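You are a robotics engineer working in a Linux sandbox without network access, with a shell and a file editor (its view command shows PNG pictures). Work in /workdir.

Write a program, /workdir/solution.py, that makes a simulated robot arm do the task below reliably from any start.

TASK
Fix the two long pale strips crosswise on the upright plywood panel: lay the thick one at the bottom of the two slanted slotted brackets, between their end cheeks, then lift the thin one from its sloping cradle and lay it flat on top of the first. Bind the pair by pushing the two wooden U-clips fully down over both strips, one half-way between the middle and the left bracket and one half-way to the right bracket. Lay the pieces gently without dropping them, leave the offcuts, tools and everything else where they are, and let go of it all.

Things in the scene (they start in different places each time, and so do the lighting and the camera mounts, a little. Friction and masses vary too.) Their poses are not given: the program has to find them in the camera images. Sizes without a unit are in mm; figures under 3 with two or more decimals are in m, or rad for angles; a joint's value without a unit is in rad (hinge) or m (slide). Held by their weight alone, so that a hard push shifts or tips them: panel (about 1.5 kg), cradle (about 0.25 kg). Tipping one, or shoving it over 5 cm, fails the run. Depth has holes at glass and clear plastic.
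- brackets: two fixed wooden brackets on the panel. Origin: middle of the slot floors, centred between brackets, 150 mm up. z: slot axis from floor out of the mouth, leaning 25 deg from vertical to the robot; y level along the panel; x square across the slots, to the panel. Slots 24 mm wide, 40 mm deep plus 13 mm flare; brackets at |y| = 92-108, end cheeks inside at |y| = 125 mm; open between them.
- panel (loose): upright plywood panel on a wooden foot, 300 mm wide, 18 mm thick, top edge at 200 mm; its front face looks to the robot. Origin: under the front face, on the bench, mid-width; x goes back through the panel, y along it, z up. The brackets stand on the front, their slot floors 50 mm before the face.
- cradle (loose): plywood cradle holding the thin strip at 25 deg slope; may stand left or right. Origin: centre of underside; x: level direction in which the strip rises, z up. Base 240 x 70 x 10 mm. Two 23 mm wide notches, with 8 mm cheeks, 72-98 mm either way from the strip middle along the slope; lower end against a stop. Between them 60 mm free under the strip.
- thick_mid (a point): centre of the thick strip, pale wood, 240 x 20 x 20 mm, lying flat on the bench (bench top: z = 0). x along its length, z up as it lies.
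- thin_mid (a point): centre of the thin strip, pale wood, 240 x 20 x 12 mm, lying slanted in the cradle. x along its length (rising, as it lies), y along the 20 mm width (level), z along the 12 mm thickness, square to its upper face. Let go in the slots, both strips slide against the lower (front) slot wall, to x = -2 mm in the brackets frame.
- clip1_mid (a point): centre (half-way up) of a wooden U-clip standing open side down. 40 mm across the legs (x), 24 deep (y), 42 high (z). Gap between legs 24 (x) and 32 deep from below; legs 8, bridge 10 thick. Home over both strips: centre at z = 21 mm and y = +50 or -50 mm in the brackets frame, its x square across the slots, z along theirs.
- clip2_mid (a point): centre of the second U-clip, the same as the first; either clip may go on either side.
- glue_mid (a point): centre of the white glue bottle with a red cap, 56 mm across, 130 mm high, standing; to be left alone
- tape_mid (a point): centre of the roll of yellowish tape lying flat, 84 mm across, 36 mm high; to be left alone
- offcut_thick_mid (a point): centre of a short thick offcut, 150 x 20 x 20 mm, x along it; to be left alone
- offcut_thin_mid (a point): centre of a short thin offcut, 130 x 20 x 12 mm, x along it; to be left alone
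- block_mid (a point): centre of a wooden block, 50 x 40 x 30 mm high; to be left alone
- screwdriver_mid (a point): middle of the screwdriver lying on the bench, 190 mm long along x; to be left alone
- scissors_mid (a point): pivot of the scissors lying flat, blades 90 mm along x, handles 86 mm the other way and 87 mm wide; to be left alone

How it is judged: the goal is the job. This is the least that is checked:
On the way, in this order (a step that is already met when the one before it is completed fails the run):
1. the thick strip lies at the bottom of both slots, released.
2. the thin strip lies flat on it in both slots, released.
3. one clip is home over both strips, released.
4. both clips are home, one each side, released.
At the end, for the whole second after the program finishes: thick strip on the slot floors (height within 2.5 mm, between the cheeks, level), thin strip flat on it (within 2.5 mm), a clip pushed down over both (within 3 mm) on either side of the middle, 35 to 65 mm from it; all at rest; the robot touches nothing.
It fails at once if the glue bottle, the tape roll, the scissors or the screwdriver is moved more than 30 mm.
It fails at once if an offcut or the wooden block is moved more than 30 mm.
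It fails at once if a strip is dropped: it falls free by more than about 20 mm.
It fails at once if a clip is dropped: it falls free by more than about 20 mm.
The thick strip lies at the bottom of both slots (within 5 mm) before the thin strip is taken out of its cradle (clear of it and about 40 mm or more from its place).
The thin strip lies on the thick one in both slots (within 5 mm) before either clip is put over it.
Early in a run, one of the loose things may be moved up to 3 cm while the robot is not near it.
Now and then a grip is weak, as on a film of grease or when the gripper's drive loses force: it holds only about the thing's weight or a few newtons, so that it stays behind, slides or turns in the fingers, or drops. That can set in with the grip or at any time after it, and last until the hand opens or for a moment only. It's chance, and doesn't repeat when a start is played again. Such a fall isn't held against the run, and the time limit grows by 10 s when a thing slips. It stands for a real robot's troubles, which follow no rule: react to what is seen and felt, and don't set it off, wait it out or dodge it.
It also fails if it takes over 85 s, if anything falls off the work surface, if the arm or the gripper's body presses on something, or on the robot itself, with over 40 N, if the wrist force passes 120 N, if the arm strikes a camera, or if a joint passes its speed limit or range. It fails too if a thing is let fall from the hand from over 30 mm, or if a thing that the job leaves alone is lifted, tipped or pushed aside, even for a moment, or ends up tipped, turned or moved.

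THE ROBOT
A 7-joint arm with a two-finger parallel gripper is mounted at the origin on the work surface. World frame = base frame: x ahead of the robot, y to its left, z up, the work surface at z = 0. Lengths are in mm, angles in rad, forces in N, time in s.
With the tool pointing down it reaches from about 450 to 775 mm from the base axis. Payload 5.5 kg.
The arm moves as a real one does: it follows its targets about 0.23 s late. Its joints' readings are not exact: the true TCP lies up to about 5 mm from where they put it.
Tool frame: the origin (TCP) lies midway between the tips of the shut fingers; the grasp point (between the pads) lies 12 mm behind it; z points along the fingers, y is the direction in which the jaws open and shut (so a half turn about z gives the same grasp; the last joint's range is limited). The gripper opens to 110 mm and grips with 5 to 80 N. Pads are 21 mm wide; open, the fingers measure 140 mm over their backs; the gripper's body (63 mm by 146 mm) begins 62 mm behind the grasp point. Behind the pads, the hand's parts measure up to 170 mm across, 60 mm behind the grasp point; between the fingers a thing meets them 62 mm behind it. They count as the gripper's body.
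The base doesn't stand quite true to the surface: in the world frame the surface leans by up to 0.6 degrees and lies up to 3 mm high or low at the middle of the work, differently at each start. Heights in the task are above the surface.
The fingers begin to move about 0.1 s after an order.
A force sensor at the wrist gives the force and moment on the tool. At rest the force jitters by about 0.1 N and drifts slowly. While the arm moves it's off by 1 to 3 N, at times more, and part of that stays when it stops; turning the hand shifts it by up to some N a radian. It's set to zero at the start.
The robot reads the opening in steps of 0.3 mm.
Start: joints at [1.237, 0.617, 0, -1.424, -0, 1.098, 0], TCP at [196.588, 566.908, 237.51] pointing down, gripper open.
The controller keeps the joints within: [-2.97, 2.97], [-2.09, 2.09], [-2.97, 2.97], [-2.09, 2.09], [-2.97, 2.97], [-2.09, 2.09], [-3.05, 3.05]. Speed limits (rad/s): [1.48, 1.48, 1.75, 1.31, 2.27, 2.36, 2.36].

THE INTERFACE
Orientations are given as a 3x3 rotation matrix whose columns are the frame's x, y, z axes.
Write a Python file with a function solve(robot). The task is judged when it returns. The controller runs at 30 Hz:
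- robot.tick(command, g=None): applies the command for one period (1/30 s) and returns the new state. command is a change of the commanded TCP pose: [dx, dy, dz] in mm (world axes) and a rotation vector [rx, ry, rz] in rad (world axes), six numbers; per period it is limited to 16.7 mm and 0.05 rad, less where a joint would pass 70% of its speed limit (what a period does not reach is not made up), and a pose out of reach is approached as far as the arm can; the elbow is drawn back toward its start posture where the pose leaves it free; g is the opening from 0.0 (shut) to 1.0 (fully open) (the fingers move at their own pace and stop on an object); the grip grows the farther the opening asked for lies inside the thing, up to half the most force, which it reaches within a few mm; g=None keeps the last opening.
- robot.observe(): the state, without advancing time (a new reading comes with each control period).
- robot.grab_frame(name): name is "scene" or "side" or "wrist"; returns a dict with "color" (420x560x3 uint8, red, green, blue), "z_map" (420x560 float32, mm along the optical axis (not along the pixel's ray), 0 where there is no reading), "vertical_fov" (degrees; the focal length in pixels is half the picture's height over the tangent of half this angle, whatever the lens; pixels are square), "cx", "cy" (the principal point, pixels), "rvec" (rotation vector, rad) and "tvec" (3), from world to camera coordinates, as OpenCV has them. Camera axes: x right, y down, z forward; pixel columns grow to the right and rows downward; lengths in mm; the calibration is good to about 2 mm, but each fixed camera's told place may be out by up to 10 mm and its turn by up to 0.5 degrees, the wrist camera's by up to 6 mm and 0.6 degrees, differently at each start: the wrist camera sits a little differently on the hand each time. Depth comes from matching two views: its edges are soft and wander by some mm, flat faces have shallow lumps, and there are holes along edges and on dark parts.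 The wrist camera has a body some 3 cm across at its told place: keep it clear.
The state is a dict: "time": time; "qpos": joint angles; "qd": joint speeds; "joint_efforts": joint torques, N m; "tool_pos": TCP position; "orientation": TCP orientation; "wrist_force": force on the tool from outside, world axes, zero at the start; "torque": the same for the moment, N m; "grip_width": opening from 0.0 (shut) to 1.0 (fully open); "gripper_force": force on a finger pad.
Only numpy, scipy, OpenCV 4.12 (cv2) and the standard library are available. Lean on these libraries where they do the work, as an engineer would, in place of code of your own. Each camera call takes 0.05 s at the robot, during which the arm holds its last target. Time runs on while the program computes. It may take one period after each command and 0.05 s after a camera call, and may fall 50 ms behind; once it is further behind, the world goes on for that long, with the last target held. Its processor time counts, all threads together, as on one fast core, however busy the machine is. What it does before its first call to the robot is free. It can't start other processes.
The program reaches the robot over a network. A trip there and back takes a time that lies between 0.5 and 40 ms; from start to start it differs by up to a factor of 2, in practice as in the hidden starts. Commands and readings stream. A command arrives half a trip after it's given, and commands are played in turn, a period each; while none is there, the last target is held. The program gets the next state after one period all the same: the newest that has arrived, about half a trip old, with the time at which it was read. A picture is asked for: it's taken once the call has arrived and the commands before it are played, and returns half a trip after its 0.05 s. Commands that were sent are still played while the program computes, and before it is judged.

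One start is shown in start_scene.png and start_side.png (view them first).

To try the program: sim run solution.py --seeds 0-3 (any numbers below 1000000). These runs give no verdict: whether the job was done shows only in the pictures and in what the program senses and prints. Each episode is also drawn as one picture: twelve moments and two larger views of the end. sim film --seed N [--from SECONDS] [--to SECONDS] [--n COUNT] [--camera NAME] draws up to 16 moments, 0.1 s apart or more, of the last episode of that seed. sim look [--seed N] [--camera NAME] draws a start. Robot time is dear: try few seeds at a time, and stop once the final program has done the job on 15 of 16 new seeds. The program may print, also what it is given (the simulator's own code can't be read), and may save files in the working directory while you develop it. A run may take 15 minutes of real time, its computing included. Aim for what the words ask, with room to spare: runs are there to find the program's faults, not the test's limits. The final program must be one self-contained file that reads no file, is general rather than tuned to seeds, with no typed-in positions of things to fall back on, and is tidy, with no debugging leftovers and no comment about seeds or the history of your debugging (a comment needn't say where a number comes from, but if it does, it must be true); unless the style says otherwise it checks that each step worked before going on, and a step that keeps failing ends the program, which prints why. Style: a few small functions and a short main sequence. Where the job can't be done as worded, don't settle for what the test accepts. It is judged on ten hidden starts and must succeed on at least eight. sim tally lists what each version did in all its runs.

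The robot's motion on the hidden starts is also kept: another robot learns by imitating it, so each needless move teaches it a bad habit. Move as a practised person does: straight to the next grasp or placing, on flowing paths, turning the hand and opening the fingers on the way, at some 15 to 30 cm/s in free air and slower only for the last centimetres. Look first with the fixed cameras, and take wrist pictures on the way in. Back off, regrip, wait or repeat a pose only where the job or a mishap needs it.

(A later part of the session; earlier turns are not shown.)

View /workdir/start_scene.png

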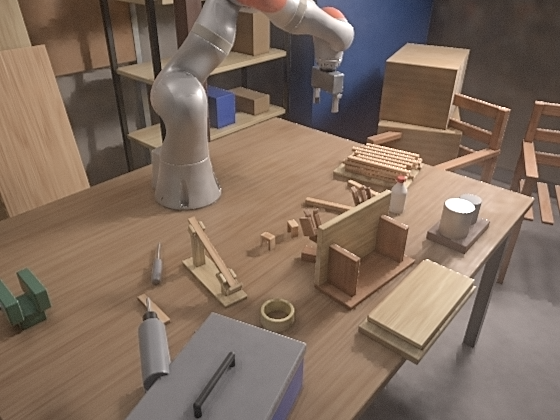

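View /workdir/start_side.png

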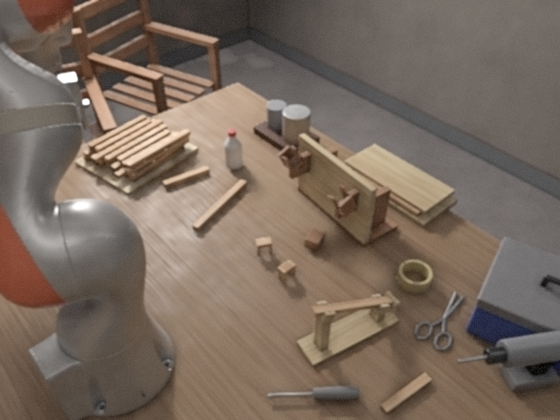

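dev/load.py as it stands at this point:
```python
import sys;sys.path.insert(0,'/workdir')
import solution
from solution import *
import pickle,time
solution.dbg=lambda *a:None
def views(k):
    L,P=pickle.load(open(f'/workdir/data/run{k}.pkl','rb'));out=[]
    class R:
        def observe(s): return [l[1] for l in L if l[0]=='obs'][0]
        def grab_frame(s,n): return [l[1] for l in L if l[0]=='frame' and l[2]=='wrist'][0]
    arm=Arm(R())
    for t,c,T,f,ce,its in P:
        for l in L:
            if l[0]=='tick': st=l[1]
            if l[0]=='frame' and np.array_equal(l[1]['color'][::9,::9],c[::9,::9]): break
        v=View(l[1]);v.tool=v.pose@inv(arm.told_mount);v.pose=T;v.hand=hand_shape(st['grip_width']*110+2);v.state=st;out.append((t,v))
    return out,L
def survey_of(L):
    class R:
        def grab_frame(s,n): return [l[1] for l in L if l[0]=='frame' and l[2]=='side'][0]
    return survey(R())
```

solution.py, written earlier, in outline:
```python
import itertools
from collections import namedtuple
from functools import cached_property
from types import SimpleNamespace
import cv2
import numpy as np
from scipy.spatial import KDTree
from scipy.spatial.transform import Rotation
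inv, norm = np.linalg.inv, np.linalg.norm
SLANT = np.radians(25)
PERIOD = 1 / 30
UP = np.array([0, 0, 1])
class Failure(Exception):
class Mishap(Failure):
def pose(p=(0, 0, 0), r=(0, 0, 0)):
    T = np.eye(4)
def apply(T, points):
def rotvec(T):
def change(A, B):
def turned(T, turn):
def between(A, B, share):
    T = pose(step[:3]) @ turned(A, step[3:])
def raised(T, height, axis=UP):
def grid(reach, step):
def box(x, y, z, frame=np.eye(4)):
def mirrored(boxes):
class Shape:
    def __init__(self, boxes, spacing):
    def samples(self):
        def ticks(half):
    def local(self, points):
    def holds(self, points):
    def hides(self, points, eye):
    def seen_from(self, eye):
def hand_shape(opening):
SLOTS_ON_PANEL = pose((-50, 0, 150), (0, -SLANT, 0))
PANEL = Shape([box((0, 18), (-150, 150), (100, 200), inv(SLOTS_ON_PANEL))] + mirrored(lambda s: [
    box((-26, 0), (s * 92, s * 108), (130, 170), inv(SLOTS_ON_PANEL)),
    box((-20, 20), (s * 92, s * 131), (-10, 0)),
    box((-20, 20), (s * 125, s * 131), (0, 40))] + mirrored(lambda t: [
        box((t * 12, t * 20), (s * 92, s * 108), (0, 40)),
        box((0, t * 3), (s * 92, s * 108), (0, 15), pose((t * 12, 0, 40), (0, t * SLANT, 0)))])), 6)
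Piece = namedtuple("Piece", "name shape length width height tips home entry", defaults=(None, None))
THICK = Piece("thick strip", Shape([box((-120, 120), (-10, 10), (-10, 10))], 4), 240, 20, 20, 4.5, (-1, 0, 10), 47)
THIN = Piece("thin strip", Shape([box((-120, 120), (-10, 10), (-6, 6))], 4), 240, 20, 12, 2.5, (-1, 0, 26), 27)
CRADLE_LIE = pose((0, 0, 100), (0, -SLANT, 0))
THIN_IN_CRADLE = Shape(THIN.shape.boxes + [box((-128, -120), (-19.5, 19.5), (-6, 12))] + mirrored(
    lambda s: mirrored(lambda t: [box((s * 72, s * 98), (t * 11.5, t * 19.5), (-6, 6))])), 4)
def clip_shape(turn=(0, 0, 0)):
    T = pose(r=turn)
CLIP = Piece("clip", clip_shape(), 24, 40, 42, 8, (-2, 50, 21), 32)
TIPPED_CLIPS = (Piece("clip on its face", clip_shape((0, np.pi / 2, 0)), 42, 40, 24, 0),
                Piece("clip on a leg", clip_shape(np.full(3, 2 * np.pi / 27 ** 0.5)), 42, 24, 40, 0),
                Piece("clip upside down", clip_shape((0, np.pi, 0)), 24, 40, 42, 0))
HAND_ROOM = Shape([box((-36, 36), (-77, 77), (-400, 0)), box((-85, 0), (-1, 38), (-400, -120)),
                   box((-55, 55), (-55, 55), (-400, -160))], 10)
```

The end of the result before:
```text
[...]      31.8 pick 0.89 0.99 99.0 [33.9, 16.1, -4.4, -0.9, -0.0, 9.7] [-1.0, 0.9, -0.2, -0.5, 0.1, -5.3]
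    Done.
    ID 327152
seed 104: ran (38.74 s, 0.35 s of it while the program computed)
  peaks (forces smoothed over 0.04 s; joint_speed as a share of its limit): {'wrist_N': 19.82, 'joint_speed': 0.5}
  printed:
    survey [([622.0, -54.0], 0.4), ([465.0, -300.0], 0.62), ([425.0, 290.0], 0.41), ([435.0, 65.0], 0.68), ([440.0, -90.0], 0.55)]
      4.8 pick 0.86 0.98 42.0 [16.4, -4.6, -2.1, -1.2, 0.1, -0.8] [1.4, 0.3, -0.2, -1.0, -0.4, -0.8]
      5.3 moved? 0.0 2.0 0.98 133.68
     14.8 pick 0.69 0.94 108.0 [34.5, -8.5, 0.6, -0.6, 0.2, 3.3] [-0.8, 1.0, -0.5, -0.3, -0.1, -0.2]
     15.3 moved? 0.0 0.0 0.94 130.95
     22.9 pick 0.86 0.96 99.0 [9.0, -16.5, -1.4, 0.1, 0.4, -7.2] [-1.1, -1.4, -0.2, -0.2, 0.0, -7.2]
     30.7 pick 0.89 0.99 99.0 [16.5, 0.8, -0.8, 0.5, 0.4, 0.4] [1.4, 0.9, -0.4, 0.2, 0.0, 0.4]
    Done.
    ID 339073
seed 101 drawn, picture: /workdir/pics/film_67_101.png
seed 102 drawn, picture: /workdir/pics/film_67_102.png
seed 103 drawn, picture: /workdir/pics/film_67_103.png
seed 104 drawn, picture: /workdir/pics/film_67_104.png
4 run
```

```bash
cd /workdir/dev && python3 - <<'E'
from load import *
for k,a,b in((104,4.4,6.6),(104,14.5,16.6)):
    L,P=pickle.load(open(f'../data/run{k}.pkl','rb'))
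    S=[l[1] for l in L if l[0]=='tick' and a<l[1]['time']<b]
    print([(round(q['time'],2),int(norm(q['tool_pos']-p['tool_pos'])/max(1e-3,q['time']-p['time']))) for p,q in zip(S[::2],S[2::2])])
E
cd ..; python3 -c "import solution"; awk 'length>120{print FNR}' solution.py; grep -c -i 'dbg\|LOG\.' solution.py; sim run solution.py --seeds 200-207
```

```text
[(4.48, 102), (4.55, 90), (4.62, 79), (4.68, 68), (4.75, 57), (4.9, 40), (4.97, 21), (5.03, 16), (5.1, 36), (5.17, 77), (5.23, 126), (5.3, 170), (5.45, 215), (5.52, 168), (5.58, 153), (5.65, 189), (5.72, 213), (5.78, 208), (5.85, 187), (5.92, 163), (5.98, 138), (6.05, 106), (6.12, 72), (6.18, 40), (6.25, 21), (6.32, 11), (6.38, 5), (6.45, 2), (6.52, 1), (6.58, 0)]
[(14.57, 216), (14.64, 196), (14.71, 174), (14.78, 150), (14.93, 109), (14.99, 58), (15.06, 39), (15.12, 39), (15.19, 75), (15.26, 123), (15.41, 188), (15.47, 189), (15.54, 143), (15.61, 168), (15.68, 203), (15.74, 213), (15.81, 198), (15.88, 175), (15.94, 150), (16.01, 123), (16.07, 88), (16.14, 53), (16.21, 29), (16.27, 16), (16.34, 8), (16.41, 3), (16.48, 2), (16.54, 0)]
0
seed 200: ran (37.68 s, 0.22 s of it while the program computed)
  peaks (forces smoothed over 0.04 s; joint_speed as a share of its limit): {'wrist_N': 16.25, 'joint_speed': 0.58}
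  printed:
    Done.
seed 201: ran (33.74 s, 0.21 s of it while the program computed)
  peaks (forces smoothed over 0.04 s; joint_speed as a share of its limit): {'wrist_N': 20.47, 'joint_speed': 0.61}
  printed:
    Done.
seed 202: ran (37.9 s, 0.16 s of it while the program computed)
  peaks (forces smoothed over 0.04 s; joint_speed as a share of its limit): {'wrist_N': 20.57, 'joint_speed': 0.55}
  printed:
    Done.
seed 203: ran (38.54 s, 0.22 s of it while the program computed)
  peaks (forces smoothed over 0.04 s; joint_speed as a share of its limit): {'wrist_N': 31.61, 'joint_speed': 0.52}
  printed:
    Done.
seed 204: ran (37.42 s, 0.15 s of it while the program computed)
  peaks (forces smoothed over 0.04 s; joint_speed as a share of its limit): {'wrist_N': 20.84, 'joint_speed': 0.62}
  printed:
    Done.
seed 205: ran (35.69 s, 0.23 s of it while the program computed)
  peaks (forces smoothed over 0.04 s; joint_speed as a share of its limit): {'wrist_N': 18.78, 'joint_speed': 0.61}
  printed:
    Done.
seed 206: ran (34.47 s, 0.14 s of it while the program computed)
  peaks (forces smoothed over 0.04 s; joint_speed as a share of its limit): {'wrist_N': 16.87, 'joint_speed': 0.48}
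  printed:
    Done.
seed 207: ran (36.73 s, 0.16 s of it while the program computed)
  peaks (forces smoothed over 0.04 s; joint_speed as a share of its limit): {'wrist_N': 19.77, 'joint_speed': 0.5}
  printed:
    Done.
seed 200 drawn, picture: /workdir/pics/film_75_200.png
seed 201 drawn, picture: /workdir/pics/film_75_201.png
seed 202 drawn, picture: /workdir/pics/film_75_202.png
seed 203 drawn, picture: /workdir/pics/film_75_203.png
seed 204 drawn, picture: /workdir/pics/film_75_204.png
seed 205 drawn, picture: /workdir/pics/film_75_205.png
seed 206 drawn, picture: /workdir/pics/film_75_206.png
seed 207 drawn, picture: /workdir/pics/film_75_207.png
8 run
```

```bash
cd /workdir && sim run solution.py --seeds 208-215 && python3 - <<'E'
import cv2,glob,os,numpy as np
for n,ks in enumerate((range(200,208),range(208,216))):
    T=[]
    for k in ks:
        im=cv2.imread(max(glob.glob(f'pics/film_*_{k}.png'),key=os.path.getmtime))[675:]
        t=np.hstack([im[:,130:480],cv2.resize(im[60:285,820:1120],None,fx=2,fy=2,interpolation=cv2.INTER_CUBIC)]).copy()
        cv2.putText(t,str(k),(5,30),0,1,(0,255,255),2);T.append(t)
    cv2.imwrite(f'pics/ends{n}.png',np.vstack([np.hstack(T[i:i+2]) for i in range(0,8,2)]))
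E
sim tally | tail -3
```

View /workdir/pics/ends0.png

View /workdir/pics/ends1.png

```text
seed 208: ran (33.75 s, 0.2 s of it while the program computed)
  peaks (forces smoothed over 0.04 s; joint_speed as a share of its limit): {'wrist_N': 14.5, 'joint_speed': 0.48}
  printed:
    Done.
seed 209: ran (39.48 s, 0.26 s of it while the program computed)
  peaks (forces smoothed over 0.04 s; joint_speed as a share of its limit): {'wrist_N': 16.01, 'joint_speed': 0.55}
  printed:
    clip: it slipped out of the fingers
    Done.
seed 210: ran (39.68 s, 0.17 s of it while the program computed)
  peaks (forces smoothed over 0.04 s; joint_speed as a share of its limit): {'wrist_N': 14.87, 'joint_speed': 0.59}
  printed:
    thin strip: it slipped out of the fingers
    Done.
seed 211: ran (35.47 s, 0.33 s of it while the program computed)
  peaks (forces smoothed over 0.04 s; joint_speed as a share of its limit): {'wrist_N': 14.76, 'joint_speed': 0.49}
  printed:
    Done.
seed 212: ran (33.85 s, 0.14 s of it while the program computed)
  peaks (forces smoothed over 0.04 s; joint_speed as a share of its limit): {'wrist_N': 17.09, 'joint_speed': 0.48}
  printed:
    Done.
seed 213: ran (35.95 s, 0.14 s of it while the program computed)
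  peaks (forces smoothed over 0.04 s; joint_speed as a share of its limit): {'wrist_N': 20.37, 'joint_speed': 0.52}
  printed:
    Done.
seed 214: ran (36.7 s, 0.16 s of it while the program computed)
  peaks (forces smoothed over 0.04 s; joint_speed as a share of its limit): {'wrist_N': 14.68, 'joint_speed': 0.5}
  printed:
    Done.
seed 215: ran (37.0 s, 0.22 s of it while the program computed)
  peaks (forces smoothed over 0.04 s; joint_speed as a share of its limit): {'wrist_N': 13.81, 'joint_speed': 0.59}
  printed:
    Done.
seed 208 drawn, picture: /workdir/pics/film_83_208.png
seed 209 drawn, picture: /workdir/pics/film_83_209.png
seed 210 drawn, picture: /workdir/pics/film_83_210.png
seed 211 drawn, picture: /workdir/pics/film_83_211.png
seed 212 drawn, picture: /workdir/pics/film_83_212.png
seed 213 drawn, picture: /workdir/pics/film_83_213.png
seed 214 drawn, picture: /workdir/pics/film_83_214.png
seed 215 drawn, picture: /workdir/pics/film_83_215.png
8 run
version 12, dev/run.py: 1 runs, on seeds 102; peak wrist force 31 N, highest fall 0 mm, largest shift of a thing to be left alone 0 mm
version 13, dev/run.py: 4 runs, on seeds 101-104; peak wrist force 22 N, highest fall 0 mm, largest shift of a thing to be left alone 0 mm
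version 14, solution.py as it stands: 16 runs, on seeds 200-215; peak wrist force 32 N, highest fall 0 mm, largest shift of a thing to be left alone 0 mm
```

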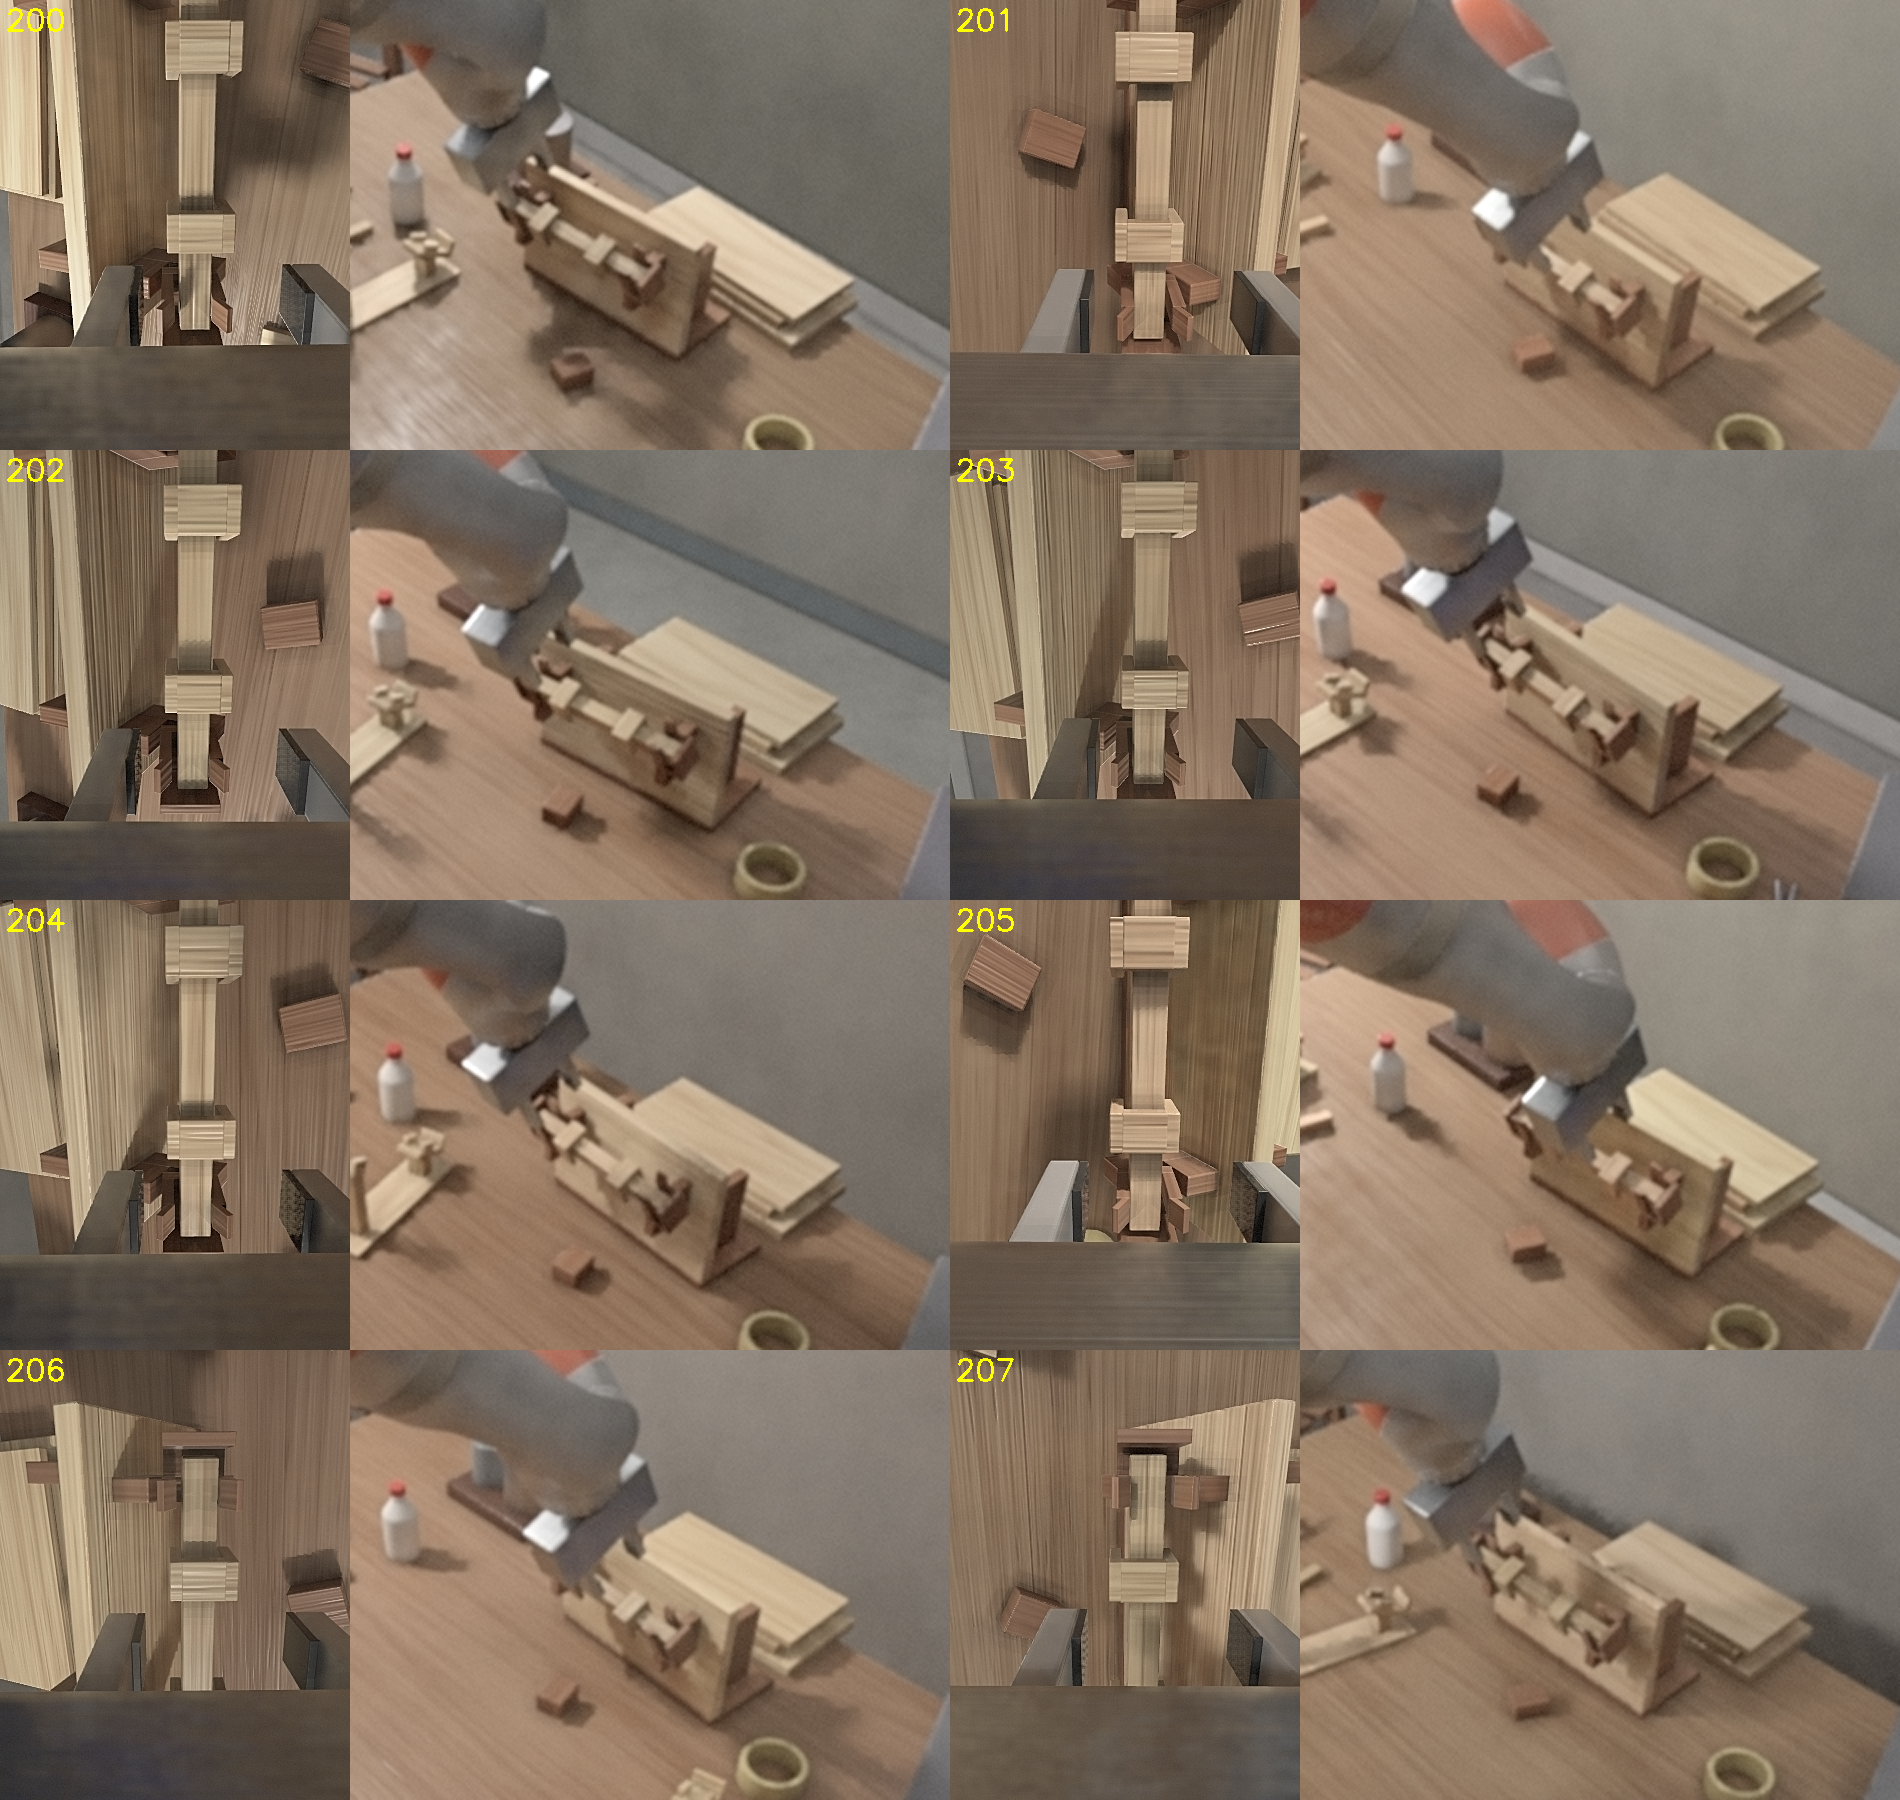

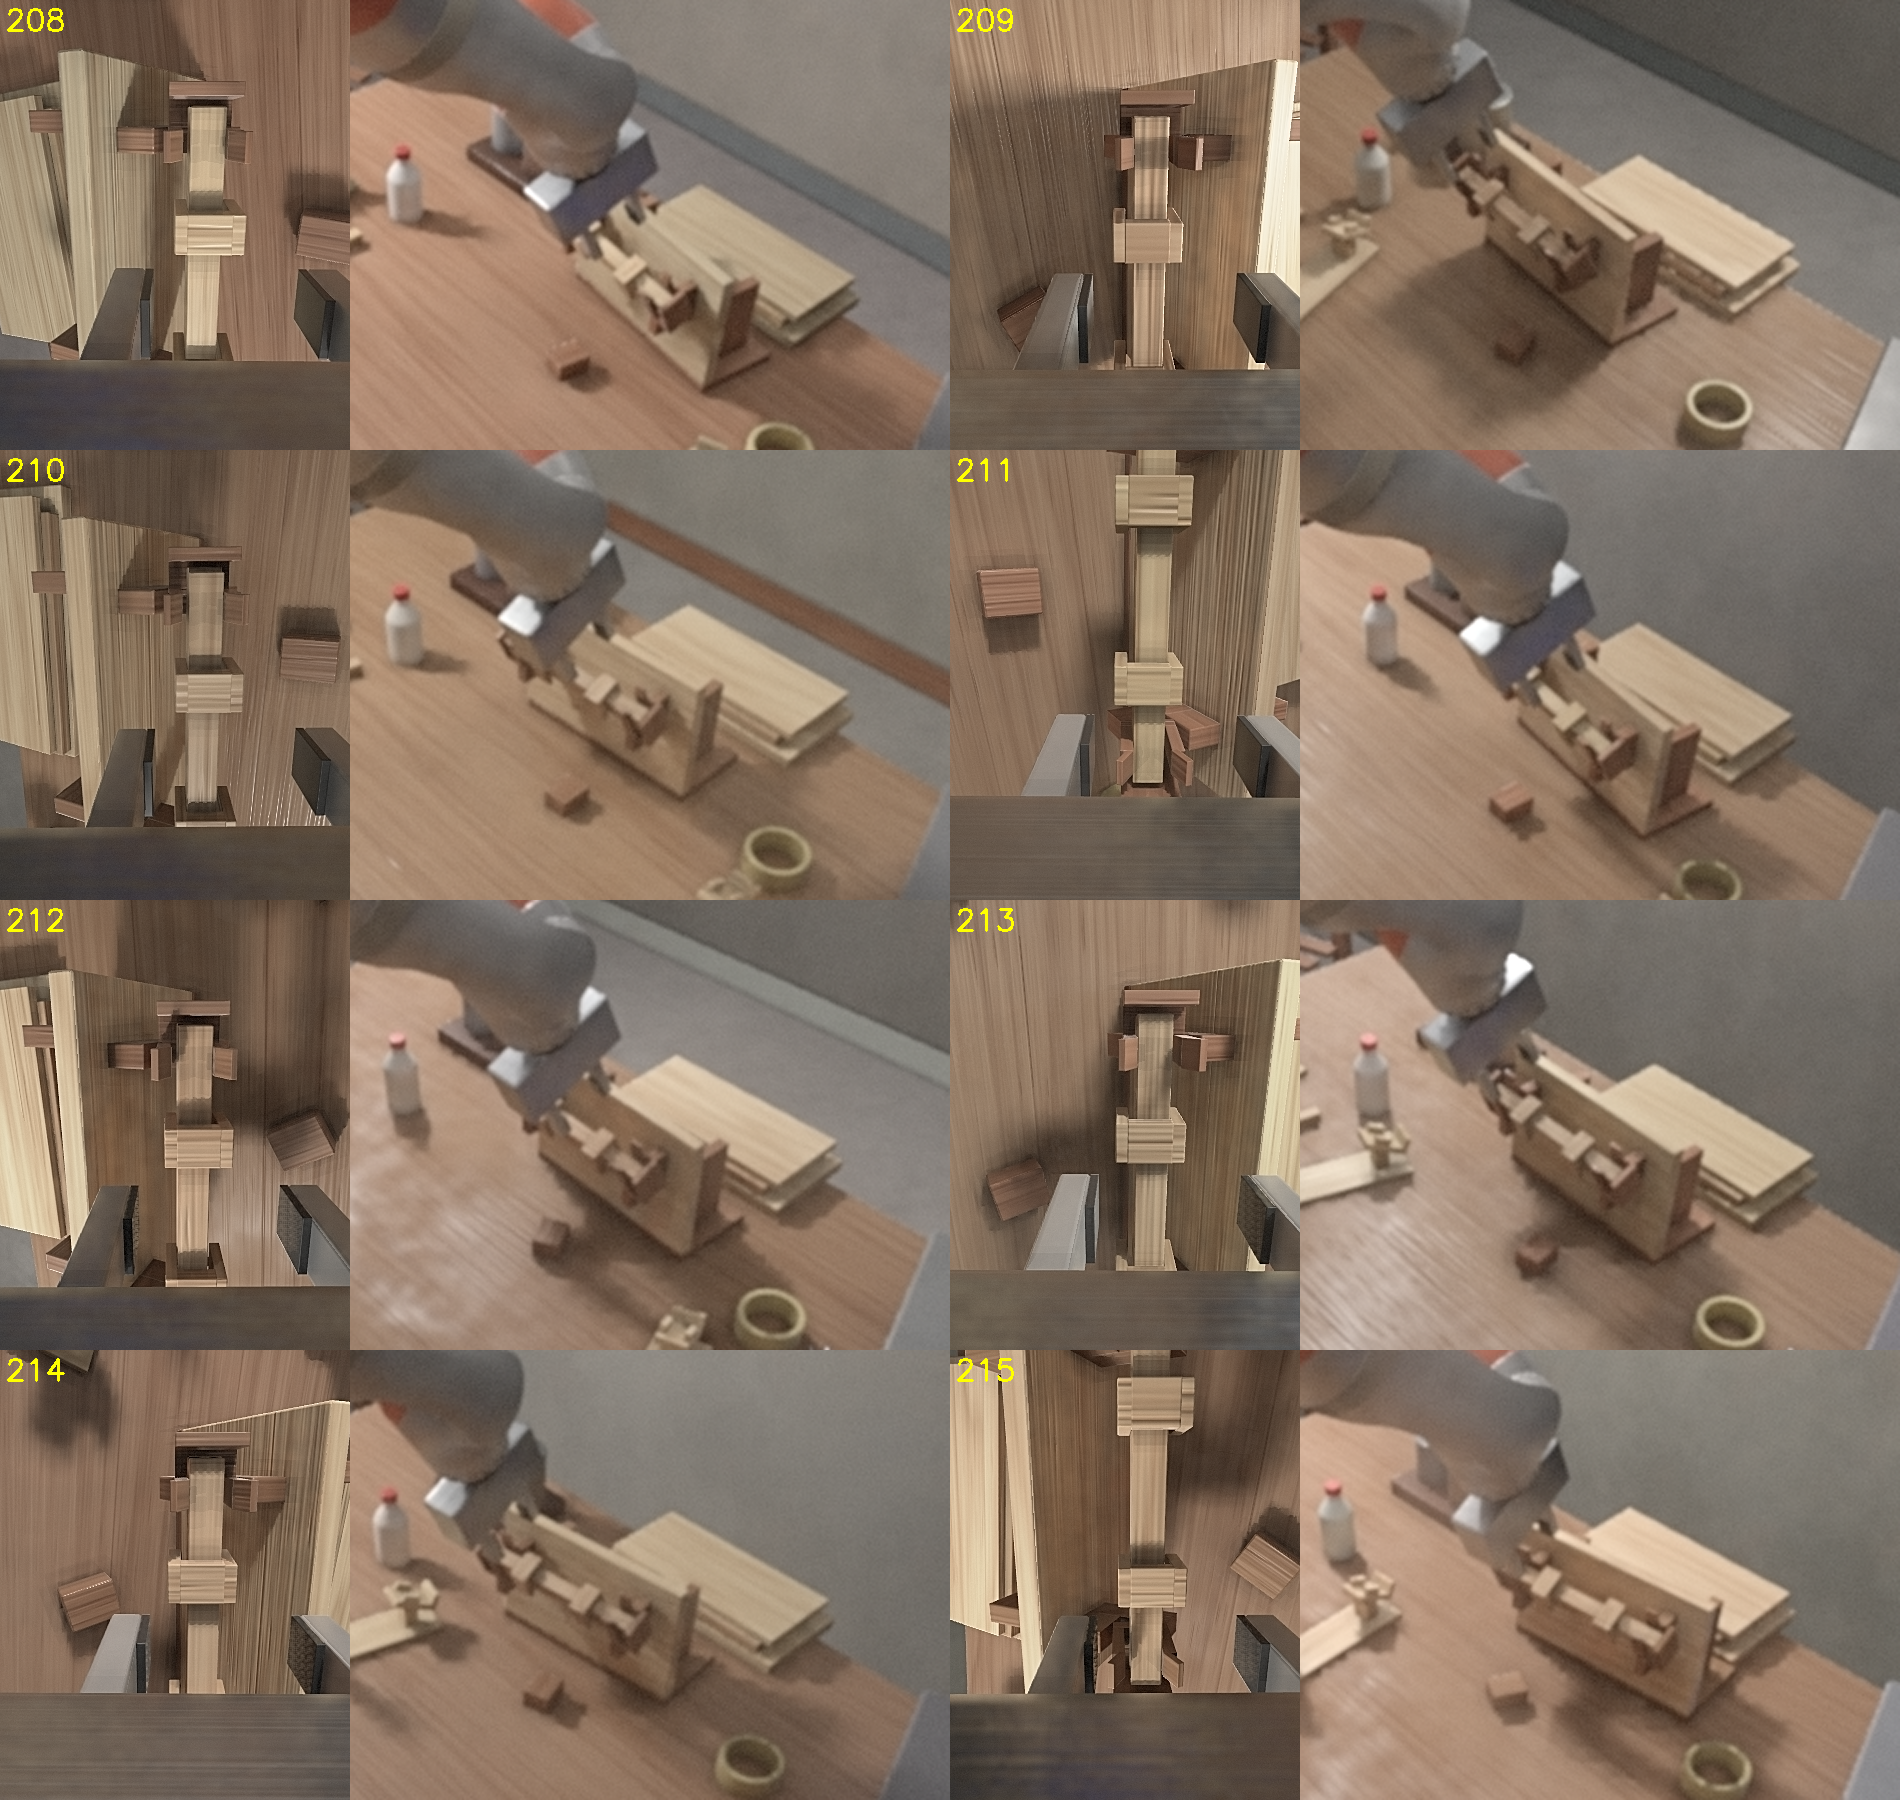

